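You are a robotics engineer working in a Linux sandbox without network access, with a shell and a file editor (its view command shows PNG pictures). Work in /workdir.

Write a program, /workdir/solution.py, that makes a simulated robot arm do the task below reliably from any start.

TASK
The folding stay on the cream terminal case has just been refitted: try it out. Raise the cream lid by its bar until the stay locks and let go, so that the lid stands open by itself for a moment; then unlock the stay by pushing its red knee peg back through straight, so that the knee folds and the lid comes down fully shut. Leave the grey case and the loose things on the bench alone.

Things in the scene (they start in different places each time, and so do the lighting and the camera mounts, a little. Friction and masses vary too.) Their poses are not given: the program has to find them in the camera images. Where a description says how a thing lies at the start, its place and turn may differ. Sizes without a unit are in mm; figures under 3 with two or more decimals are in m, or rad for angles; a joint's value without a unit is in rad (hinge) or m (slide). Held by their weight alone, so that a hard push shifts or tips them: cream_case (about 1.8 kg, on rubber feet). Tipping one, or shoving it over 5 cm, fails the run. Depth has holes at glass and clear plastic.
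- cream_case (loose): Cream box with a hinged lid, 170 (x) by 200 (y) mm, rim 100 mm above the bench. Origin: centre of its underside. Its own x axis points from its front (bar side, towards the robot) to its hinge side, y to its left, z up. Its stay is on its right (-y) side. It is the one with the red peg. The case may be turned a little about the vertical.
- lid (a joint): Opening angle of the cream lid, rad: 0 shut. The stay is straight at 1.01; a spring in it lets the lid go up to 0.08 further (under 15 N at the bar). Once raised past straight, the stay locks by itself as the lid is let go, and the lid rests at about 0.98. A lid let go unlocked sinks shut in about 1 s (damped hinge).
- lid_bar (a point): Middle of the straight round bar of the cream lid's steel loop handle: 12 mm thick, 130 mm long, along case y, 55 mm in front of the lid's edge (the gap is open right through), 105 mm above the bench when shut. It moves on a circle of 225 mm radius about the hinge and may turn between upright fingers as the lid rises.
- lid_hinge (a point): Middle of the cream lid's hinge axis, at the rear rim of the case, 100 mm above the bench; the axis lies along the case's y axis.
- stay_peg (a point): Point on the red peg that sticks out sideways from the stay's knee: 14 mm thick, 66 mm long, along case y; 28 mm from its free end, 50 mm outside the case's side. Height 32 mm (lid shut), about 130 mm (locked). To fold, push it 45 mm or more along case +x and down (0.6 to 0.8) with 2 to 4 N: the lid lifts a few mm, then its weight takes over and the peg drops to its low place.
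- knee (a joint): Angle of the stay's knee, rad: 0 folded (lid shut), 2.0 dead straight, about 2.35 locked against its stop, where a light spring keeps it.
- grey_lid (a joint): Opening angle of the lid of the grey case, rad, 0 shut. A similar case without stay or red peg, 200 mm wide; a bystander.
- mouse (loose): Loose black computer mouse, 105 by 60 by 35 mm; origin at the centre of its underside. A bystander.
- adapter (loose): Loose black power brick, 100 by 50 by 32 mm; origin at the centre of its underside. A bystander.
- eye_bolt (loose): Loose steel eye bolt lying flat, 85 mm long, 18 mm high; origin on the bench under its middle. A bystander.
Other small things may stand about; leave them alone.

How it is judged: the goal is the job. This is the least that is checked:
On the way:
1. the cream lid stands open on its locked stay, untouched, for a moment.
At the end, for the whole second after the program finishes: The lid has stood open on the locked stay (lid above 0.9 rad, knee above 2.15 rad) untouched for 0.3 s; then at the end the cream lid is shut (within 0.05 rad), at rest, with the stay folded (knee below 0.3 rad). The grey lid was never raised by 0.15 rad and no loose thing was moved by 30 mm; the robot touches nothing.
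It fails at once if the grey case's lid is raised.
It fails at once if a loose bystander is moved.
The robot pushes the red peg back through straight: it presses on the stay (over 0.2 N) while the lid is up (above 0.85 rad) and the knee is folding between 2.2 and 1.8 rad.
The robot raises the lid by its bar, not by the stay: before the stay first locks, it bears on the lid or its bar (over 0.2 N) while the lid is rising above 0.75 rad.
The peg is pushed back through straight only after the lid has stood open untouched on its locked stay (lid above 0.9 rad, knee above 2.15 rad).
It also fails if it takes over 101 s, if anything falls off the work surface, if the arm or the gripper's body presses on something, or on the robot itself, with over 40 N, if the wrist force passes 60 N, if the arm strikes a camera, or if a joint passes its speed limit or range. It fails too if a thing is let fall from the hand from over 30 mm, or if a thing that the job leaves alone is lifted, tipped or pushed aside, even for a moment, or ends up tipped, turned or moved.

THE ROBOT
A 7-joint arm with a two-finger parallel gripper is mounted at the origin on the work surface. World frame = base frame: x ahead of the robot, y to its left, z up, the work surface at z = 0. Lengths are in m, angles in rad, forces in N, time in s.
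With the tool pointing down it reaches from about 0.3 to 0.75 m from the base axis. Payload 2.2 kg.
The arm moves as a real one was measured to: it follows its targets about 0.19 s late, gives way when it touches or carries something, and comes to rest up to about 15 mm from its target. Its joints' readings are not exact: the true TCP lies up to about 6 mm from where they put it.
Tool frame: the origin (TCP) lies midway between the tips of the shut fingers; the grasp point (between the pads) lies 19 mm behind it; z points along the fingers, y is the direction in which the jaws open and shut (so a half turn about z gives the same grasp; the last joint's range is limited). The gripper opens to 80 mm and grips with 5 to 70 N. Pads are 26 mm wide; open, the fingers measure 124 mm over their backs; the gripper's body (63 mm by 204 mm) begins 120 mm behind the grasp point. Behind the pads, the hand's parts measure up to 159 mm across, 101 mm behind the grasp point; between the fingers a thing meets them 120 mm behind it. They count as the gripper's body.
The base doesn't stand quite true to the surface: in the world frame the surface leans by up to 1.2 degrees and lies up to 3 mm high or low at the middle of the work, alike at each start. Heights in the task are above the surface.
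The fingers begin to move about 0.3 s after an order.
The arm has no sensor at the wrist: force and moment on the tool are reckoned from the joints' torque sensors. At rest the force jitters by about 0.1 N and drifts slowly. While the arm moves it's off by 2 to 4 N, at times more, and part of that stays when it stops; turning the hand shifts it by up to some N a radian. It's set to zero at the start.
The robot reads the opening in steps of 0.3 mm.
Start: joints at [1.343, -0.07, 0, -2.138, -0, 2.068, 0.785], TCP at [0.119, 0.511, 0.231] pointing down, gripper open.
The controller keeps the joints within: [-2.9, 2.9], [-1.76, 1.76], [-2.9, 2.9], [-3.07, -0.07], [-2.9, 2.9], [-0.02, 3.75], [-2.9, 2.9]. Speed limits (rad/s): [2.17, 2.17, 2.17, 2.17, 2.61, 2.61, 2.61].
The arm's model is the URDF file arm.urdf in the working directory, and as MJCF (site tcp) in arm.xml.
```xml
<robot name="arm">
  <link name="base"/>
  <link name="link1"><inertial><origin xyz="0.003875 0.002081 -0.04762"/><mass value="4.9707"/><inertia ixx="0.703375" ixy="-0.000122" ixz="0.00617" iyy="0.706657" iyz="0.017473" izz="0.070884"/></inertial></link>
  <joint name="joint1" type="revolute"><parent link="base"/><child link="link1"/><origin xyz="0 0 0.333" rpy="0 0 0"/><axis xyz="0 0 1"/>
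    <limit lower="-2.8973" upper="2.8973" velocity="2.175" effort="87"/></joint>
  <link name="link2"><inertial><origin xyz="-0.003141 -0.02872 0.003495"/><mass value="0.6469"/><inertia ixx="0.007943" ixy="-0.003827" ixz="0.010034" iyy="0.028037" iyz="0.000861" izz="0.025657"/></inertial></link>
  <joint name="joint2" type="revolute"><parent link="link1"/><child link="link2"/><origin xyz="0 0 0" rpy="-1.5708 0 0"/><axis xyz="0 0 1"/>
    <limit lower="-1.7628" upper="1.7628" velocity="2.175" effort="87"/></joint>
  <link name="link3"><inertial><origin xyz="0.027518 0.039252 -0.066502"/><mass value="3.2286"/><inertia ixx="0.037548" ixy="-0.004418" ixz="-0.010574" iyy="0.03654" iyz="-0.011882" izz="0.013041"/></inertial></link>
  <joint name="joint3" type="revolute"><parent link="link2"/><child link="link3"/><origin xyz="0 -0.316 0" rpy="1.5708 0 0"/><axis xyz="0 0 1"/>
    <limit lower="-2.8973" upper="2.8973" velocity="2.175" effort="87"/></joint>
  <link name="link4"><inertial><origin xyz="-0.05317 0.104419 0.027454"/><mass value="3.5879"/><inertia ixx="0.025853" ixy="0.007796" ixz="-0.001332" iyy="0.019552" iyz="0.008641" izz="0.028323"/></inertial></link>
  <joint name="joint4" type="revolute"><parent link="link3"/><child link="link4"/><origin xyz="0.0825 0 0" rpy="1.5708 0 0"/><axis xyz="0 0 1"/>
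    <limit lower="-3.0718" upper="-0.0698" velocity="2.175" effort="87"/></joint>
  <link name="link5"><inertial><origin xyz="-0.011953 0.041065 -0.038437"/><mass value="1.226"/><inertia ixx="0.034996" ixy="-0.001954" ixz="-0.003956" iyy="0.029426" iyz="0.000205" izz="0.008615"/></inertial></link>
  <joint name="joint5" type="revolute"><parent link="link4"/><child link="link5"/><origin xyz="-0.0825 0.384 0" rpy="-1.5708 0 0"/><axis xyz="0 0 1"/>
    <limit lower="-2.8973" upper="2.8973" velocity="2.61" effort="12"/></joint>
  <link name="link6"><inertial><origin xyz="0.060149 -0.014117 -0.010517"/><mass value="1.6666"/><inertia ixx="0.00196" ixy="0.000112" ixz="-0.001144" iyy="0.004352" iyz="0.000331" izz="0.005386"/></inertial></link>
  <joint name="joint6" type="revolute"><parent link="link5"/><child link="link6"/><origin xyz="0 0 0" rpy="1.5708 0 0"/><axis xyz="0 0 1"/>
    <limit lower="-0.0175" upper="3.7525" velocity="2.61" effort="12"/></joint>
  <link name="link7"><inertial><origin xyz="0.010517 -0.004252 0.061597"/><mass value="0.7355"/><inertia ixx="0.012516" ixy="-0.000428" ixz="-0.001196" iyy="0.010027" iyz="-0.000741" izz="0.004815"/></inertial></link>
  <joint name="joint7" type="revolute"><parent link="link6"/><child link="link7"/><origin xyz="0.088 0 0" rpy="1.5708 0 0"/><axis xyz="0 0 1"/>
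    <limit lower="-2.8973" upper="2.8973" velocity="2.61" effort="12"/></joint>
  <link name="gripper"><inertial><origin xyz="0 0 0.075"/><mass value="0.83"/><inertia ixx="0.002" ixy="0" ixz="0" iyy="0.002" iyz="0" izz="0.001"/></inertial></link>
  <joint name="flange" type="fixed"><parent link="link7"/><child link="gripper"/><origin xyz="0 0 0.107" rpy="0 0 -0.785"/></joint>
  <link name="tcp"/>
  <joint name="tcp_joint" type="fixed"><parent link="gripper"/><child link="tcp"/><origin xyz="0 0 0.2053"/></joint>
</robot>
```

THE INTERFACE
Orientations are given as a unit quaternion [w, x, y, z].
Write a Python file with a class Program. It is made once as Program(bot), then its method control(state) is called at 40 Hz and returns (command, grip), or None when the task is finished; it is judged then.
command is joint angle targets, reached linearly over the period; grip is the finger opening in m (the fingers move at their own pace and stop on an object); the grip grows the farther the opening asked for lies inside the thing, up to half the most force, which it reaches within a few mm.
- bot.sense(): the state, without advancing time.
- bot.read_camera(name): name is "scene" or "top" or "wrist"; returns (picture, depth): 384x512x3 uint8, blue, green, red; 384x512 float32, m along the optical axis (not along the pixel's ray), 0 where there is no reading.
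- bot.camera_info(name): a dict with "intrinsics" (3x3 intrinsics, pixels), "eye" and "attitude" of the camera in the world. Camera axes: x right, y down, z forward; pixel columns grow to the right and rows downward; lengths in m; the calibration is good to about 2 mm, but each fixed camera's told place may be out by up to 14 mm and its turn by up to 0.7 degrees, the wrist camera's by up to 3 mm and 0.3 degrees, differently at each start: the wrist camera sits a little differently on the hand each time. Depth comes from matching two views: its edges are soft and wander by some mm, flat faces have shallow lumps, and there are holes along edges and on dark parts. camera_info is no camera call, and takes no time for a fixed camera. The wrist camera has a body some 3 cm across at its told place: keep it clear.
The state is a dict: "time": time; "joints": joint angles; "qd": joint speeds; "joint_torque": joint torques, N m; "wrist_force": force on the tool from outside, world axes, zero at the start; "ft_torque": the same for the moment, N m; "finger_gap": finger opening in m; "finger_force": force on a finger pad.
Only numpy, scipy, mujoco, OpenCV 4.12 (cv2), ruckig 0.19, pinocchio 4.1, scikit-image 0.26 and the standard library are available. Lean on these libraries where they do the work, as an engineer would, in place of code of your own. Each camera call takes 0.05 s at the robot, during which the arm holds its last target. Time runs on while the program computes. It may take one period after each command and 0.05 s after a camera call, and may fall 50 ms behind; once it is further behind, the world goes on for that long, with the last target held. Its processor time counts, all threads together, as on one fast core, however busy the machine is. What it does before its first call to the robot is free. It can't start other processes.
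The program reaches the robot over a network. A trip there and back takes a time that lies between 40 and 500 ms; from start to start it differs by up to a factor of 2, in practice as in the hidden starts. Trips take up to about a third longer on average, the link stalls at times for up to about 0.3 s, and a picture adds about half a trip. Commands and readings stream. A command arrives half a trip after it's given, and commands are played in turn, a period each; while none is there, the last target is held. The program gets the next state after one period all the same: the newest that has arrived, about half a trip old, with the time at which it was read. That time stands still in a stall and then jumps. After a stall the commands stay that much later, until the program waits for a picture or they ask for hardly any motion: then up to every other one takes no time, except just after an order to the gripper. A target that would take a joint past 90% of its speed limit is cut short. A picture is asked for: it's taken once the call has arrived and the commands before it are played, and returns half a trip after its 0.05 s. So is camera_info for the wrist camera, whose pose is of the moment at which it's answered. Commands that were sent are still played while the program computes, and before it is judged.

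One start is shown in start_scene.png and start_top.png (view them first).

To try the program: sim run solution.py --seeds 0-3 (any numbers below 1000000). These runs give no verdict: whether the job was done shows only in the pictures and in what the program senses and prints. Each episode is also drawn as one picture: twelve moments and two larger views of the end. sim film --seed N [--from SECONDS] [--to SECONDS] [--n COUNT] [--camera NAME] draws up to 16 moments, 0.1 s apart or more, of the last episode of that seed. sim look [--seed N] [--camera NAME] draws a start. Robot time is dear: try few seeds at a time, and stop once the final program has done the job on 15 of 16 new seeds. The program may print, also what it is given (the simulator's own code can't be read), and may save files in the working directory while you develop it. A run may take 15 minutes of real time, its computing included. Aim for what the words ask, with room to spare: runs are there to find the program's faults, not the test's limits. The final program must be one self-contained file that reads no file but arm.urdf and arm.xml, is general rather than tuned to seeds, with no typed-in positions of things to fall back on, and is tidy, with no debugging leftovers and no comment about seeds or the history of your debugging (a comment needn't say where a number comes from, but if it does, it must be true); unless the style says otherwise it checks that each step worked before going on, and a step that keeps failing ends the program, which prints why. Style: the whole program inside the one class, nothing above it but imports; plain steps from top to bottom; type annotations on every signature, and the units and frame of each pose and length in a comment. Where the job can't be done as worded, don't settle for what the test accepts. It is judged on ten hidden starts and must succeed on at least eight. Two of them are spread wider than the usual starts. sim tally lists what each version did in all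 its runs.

View /workdir/start_scene.png

View /workdir/start_top.png

```bash
cd /workdir; ls -la; cat arm.xml; sim --help; sim run --help; sim look --help; nproc
```

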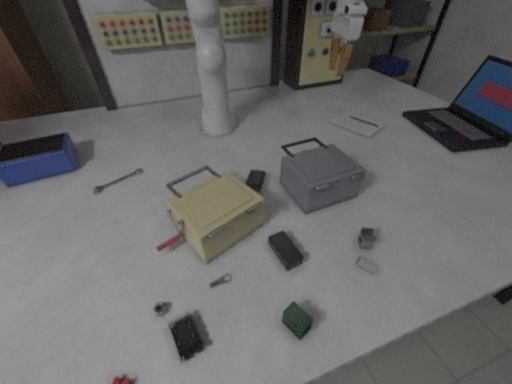

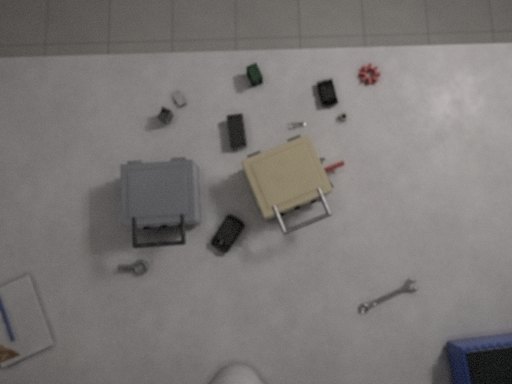

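```text
total 496
drwxr-xr-x  3 agent agent   4096 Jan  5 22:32 .
drwxr-xr-x 23 root  root    4096 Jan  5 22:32 ..
-rw-r--r--  1 agent agent   3568 Jan  1  1970 arm.urdf
-rw-r--r--  1 agent agent   2538 Jan  1  1970 arm.xml
drwxr-xr-x  2 agent agent   4096 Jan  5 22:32 pics
-rw-r--r--  1 agent agent 252601 Jan  1  1970 start_scene.png
-rw-r--r--  1 agent agent 232565 Jan  1  1970 start_top.png
<mujoco model="arm">
  <compiler angle="radian" eulerseq="XYZ"/>
  <worldbody>
    <body name="link1" pos="0 0 0.333" euler="0 0 0">
      <joint name="joint1" axis="0 0 1" range="-2.8973 2.8973" armature="0.254"/>
      <inertial pos="0.003875 0.002081 -0.04762" mass="4.9707" fullinertia="0.703375 0.706657 0.070884 -0.000122 0.00617 0.017473"/>
      <body name="link2" pos="0 0 0" euler="-1.5708 0 0">
        <joint name="joint2" axis="0 0 1" range="-1.7628 1.7628" armature="0.169"/>
        <inertial pos="-0.003141 -0.02872 0.003495" mass="0.6469" fullinertia="0.007943 0.028037 0.025657 -0.003827 0.010034 0.000861"/>
        <body name="link3" pos="0 -0.316 0" euler="1.5708 0 0">
          <joint name="joint3" axis="0 0 1" range="-2.8973 2.8973" armature="0.118"/>
          <inertial pos="0.027518 0.039252 -0.066502" mass="3.2286" fullinertia="0.037548 0.03654 0.013041 -0.004418 -0.010574 -0.011882"/>
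          <body name="link4" pos="0.0825 0 0" euler="1.5708 0 0">
            <joint name="joint4" axis="0 0 1" range="-3.0718 -0.0698" armature="0.106"/>
            <inertial pos="-0.05317 0.104419 0.027454" mass="3.5879" fullinertia="0.025853 0.019552 0.028323 0.007796 -0.001332 0.008641"/>
            <body name="link5" pos="-0.0825 0.384 0" euler="-1.5708 0 0">
              <joint name="joint5" axis="0 0 1" range="-2.8973 2.8973" armature="0.0643"/>
              <inertial pos="-0.011953 0.041065 -0.038437" mass="1.226" fullinertia="0.034996 0.029426 0.008615 -0.001954 -0.003956 0.000205"/>
              <body name="link6" pos="0 0 0" euler="1.5708 0 0">
                <joint name="joint6" axis="0 0 1" range="-0.0175 3.7525" armature="0.0464"/>
                <inertial pos="0.060149 -0.014117 -0.010517" mass="1.6666" fullinertia="0.00196 0.004352 0.005386 0.000112 -0.001144 0.000331"/>
                <body name="link7" pos="0.088 0 0" euler="1.5708 0 0">
                  <joint name="joint7" axis="0 0 1" range="-2.8973 2.8973" armature="0.0324"/>
                  <inertial pos="0.010517 -0.004252 0.061597" mass="0.7355" fullinertia="0.012516 0.010027 0.004815 -0.000428 -0.001196 -0.000741"/>
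                  <body name="gripper" pos="0 0 0.107" euler="0 0 -0.785">
                    <inertial pos="0 0 0.075" mass="0.83" diaginertia="0.002 0.002 0.001"/>
                    <site name="tcp" pos="0 0 0.2053"/>
                  </body>
                </body>
              </body>
            </body>
          </body>
        </body>
      </body>
    </body>
  </worldbody>
</mujoco>usage: sim [-h] {run,look,film,tally} ...

positional arguments:
  {run,look,film,tally}

options:
  -h, --help            show this help message and exit
usage: sim run [-h] [--seeds SEEDS] [--film] program

positional arguments:
  program

options:
  -h, --help     show this help message and exit
  --seeds SEEDS
  --film
usage: sim look [-h] [--seed SEED] [--camera CAMERA]

options:
  -h, --help       show this help message and exit
  --seed SEED
  --camera CAMERA
4
```

```bash
cd /workdir; mkdir -p data; for s in 1 2 3 4 5 6; do sim look --seed $s --camera top; done; sim look --seed 0 --camera wrist; ls pics
cat > cap.py <<'E'
import numpy as np, pickle, time
class Program:
    def __init__(s,bot):
        s.bot=bot
        d={}
        for n in ['top','scene','wrist']:
            t=bot.sense()['time']
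            d[n]=(bot.read_camera(n),bot.camera_info(n))
            print(n,d[n][1],t,bot.sense()['time'])
        d['state']=bot.sense(); print(d['state'])
        pickle.dump(d,open('data/cap_%d.pkl'%int(abs(d['top'][1]['eye'][0])*1e6),'wb'))
    def control(s,st): return None
E
sim run cap.py --seeds 0-3; ls data; sim tally
```

```text
picture: /workdir/pics/look_1.png
picture: /workdir/pics/look_2.png
picture: /workdir/pics/look_3.png
picture: /workdir/pics/look_4.png
picture: /workdir/pics/look_5.png
picture: /workdir/pics/look_6.png
picture: /workdir/pics/look_7.png
look_1.png
look_2.png
look_3.png
look_4.png
look_5.png
look_6.png
look_7.png
seed 0: ran (3.18 s)
  peaks (forces smoothed over 0.04 s; joint_speed as a share of its limit): {'wrist_N': 0.05, 'joint_speed': 0.0}
  printed:
    top {'intrinsics': array([[423.35340958,   0.        , 251.88886411],
           [  0.        , 423.35340958, 183.04280314],
           [  0.        ,   0.        ,   1.        ]]), 'eye': array([ 0.37919018, -0.08140984,  1.21586832]), 'attitude': array([ 0.06126386, -0.69980936,  0.70978463, -0.05214772])} 0.0 0.35
    scene {'intrinsics': array([[254.79260575,   0.        , 253.25784719],
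           [  0.        , 254.79260575, 191.74581358],
           [  0.        ,   0.        ,   1.        ]]), 'eye': array([ 1.05041719, -0.23142211,  0.58636277]), 'attitude': array([-0.32876188,  0.73987596,  0.54151652, -0.22640464])} 0.35 0.9083
    wrist {'intrinsics': array([[340.13691225,   0.        , 255.00109272],
           [  0.        , 340.13691225, 191.49503996],
           [  0.        ,   0.        ,   1.        ]]), 'eye': array([0.15196556, 0.57101151, 0.41564224]), 'attitude': array([ 0.11785063,  0.98653874, -0.11258103, -0.01334377])} 0.9083 1.725
    {'time': 1.725, 'joints': array([ 1.34299722e+00, -7.14605479e-02, -3.59445279e-06, -2.14299392e+00,
            3.61161084e-06,  2.06807972e+00,  7.84991387e-01]), 'qd': array([ 7.40177102e-04, -3.52848365e-05,  3.59334246e-04, -4.89857652e-05,
           -7.56237199e-04,  5.34098679e-04,  3.98609030e-04]), 'joint_torque': array([ -0.17197071, -28.23865528,  -0.2334184 ,  23.16267496,
             0.62119638,   2.53388313,   0.0568492 ]), 'wrist_force': array([ 0.10067921, -0.10695767, -0.03383645]), 'ft_torque': array([-0.03193224, -0.01519699,  0.0125637 ]), 'finger_force': 0.0, 'finger_gap': 0.080367}
seed 1: ran (3.68 s)
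  peaks (forces smoothed over 0.04 s; joint_speed as a share of its limit): {'wrist_N': 0.05, 'joint_speed': 0.0}
  printed:
    top {'intrinsics': array([[423.35340958,   0.        , 251.88886411],
           [  0.        , 423.35340958, 183.04280314],
           [  0.        ,   0.        ,   1.        ]]), 'eye': array([ 0.35186741, -0.0680436 ,  1.23092307]), 'attitude': array([ 0.06801523, -0.69679593,  0.71215282, -0.05184324])} 0.0 0.425
    scene {'intrinsics': array([[254.79260575,   0.        , 253.25784719],
           [  0.        , 254.79260575, 191.74581358],
           [  0.        ,   0.        ,   1.        ]]), 'eye': array([ 1.05643105, -0.24979699,  0.54000997]), 'attitude': array([-0.35011727,  0.74481984,  0.52006056, -0.22846952])} 0.425 1.1333
    wrist {'intrinsics': array([[340.13691225,   0.        , 255.00109272],
           [  0.        , 340.13691225, 191.49503996],
           [  0.        ,   0.        ,   1.        ]]), 'eye': array([0.15196869, 0.57101046, 0.41563889]), 'attitude': array([ 0.11785065,  0.98653874, -0.11258101, -0.01334373])} 1.1333 2.1667
    {'time': 2.1667, 'joints': array([ 1.34301468e+00, -7.14434681e-02,  5.37618611e-06, -2.14298833e+00,
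           -5.41926959e-06,  2.06807020e+00,  7.84994090e-01]), 'qd': array([ 7.57758809e-04, -7.52790934e-04,  9.13461231e-05,  9.05024455e-04,
            4.12875586e-04, -6.21200261e-04,  4.38945965e-04]), 'joint_torque': array([ -0.3424965 , -28.15542636,  -0.38894621,  22.96182411,
             0.55494287,   2.47249455,   0.04656231]), 'wrist_force': array([-0.0958988 ,  0.21766318,  0.17116366]), 'ft_torque': array([ 0.02771661, -0.00234203,  0.02629175]), 'finger_force': 0.0, 'finger_gap': 0.080367}
seed 2: ran (4.03 s)
  peaks (forces smoothed over 0.04 s; joint_speed as a share of its limit): {'wrist_N': 0.05, 'joint_speed': 0.0}
  printed:
    top {'intrinsics': array([[423.35340958,   0.        , 251.88886411],
           [  0.        , 423.35340958, 183.04280314],
           [  0.        ,   0.        ,   1.        ]]), 'eye': array([ 0.37038438, -0.05513145,  1.24527217]), 'attitude': array([-0.05634702,  0.70952564, -0.69961879,  0.06270514])} 0.0 0.5167
    scene {'intrinsics': array([[254.79260575,   0.        , 253.25784719],
           [  0.        , 254.79260575, 191.74581358],
           [  0.        ,   0.        ,   1.        ]]), 'eye': array([ 1.06704684, -0.21848333,  0.56430752]), 'attitude': array([-0.32300171,  0.73504592,  0.54640638, -0.23836414])} 0.5167 1.2167
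    wrist {'intrinsics': array([[340.13691225,   0.        , 255.00109272],
           [  0.        , 340.13691225, 191.49503996],
           [  0.        ,   0.        ,   1.        ]]), 'eye': array([0.15197858, 0.57101348, 0.41563744]), 'attitude': array([ 0.11785063,  0.98653872, -0.11258116, -0.01334377])} 1.2167 2.5
    {'time': 2.5, 'joints': array([ 1.34299875e+00, -7.14456601e-02,  1.27303803e-06, -2.14298847e+00,
           -1.66072151e-05,  2.06809102e+00,  7.85004283e-01]), 'qd': array([ 2.97393246e-04, -6.08311668e-04,  5.69594575e-05, -2.39504807e-04,
            1.06165542e-03,  5.12481395e-04, -5.72330217e-04]), 'joint_torque': array([ -0.16323847, -28.16821869,  -0.22729844,  23.10234738,
             0.52751665,   2.48551916,   0.0349639 ]), 'wrist_force': array([-0.00295388, -0.13134186,  0.0167441 ]), 'ft_torque': array([ 0.0044672 , -0.00388334, -0.01363961]), 'finger_force': 0.0, 'finger_gap': 0.080367}
seed 3: ran (4.13 s)
  peaks (forces smoothed over 0.04 s; joint_speed as a share of its limit): {'wrist_N': 0.05, 'joint_speed': 0.0}
  printed:
    top {'intrinsics': array([[423.35340958,   0.        , 251.88886411],
           [  0.        , 423.35340958, 183.04280314],
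           [  0.        ,   0.        ,   1.        ]]), 'eye': array([ 0.38247837, -0.0714175 ,  1.24418422]), 'attitude': array([-0.05451558,  0.71327081, -0.69757147,  0.04082706])} 0.0 0.5417
    scene {'intrinsics': array([[254.79260575,   0.        , 253.25784719],
           [  0.        , 254.79260575, 191.74581358],
           [  0.        ,   0.        ,   1.        ]]), 'eye': array([ 1.06888283, -0.23214385,  0.56594458]), 'attitude': array([-0.32533292,  0.74007787,  0.54026777, -0.23356791])} 0.5417 1.3417
    wrist {'intrinsics': array([[340.13691225,   0.        , 255.00109272],
           [  0.        , 340.13691225, 191.49503996],
           [  0.        ,   0.        ,   1.        ]]), 'eye': array([0.1519695 , 0.57101143, 0.41563987]), 'attitude': array([ 0.11785063,  0.98653873, -0.11258111, -0.01334383])} 1.3417 2.5833
    {'time': 2.5833, 'joints': array([ 1.34299920e+00, -7.14528211e-02, -2.59772507e-06, -2.14299374e+00,
           -3.67756190e-06,  2.06807767e+00,  7.85004642e-01]), 'qd': array([-1.12552843e-03, -5.81505223e-04, -4.06757093e-04, -7.16394478e-04,
           -5.70947642e-05,  4.22744094e-04,  3.60453094e-04]), 'joint_torque': array([ -0.29124505, -28.36650756,  -0.40554691,  23.25201603,
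             0.54752853,   2.55584198,   0.05090574]), 'wrist_force': array([-0.20870241, -0.19763454, -0.3573881 ]), 'ft_torque': array([-0.01967423,  0.02461327,  0.00214891]), 'finger_force': 0.0, 'finger_gap': 0.080367}
4 run
cap_351867.pkl
cap_370384.pkl
cap_379190.pkl
cap_382478.pkl
version 1, cap.py: 4 runs, on seeds 0-3; peak wrist force 0 N, highest fall 0 mm, largest shift of a thing to be left alone 0 mm
The program as it stands hasn't run.
```

```bash
cd /workdir; python3 -c "
import cv2,numpy as np,pickle,glob
I=[cv2.imread('pics/look_%d.png'%i) for i in range(1,8)]
print([i.shape for i in I])
I=[cv2.resize(i,(512,384)) for i in I]; I+=[I[0]*0]*2
cv2.imwrite('m.png',np.vstack([np.hstack(I[i:i+3]) for i in (0,3,6)]))
o=[]
for f in sorted(glob.glob('data/cap*')):
    d=pickle.load(open(f,'rb'))
    o.append(cv2.resize(d['scene'][0][0][120:300,130:370],None,fx=3.3,fy=3.3,interpolation=cv2.INTER_CUBIC))
cv2.imwrite('m2.png',np.vstack([np.hstack(o[:2]),np.hstack(o[2:])]))
"; python3 -c "import matplotlib; print(matplotlib.__version__)"
```

View /workdir/m.png

View /workdir/m2.png

```text
[(384, 512, 3), (384, 512, 3), (384, 512, 3), (384, 512, 3), (384, 512, 3), (384, 512, 3), (384, 512, 3)]
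Traceback (most recent call last):
  File "<string>", line 1, in <module>
    import matplotlib; print(matplotlib.__version__)
    ^^^^^^^^^^^^^^^^^
ModuleNotFoundError: No module named 'matplotlib'
```

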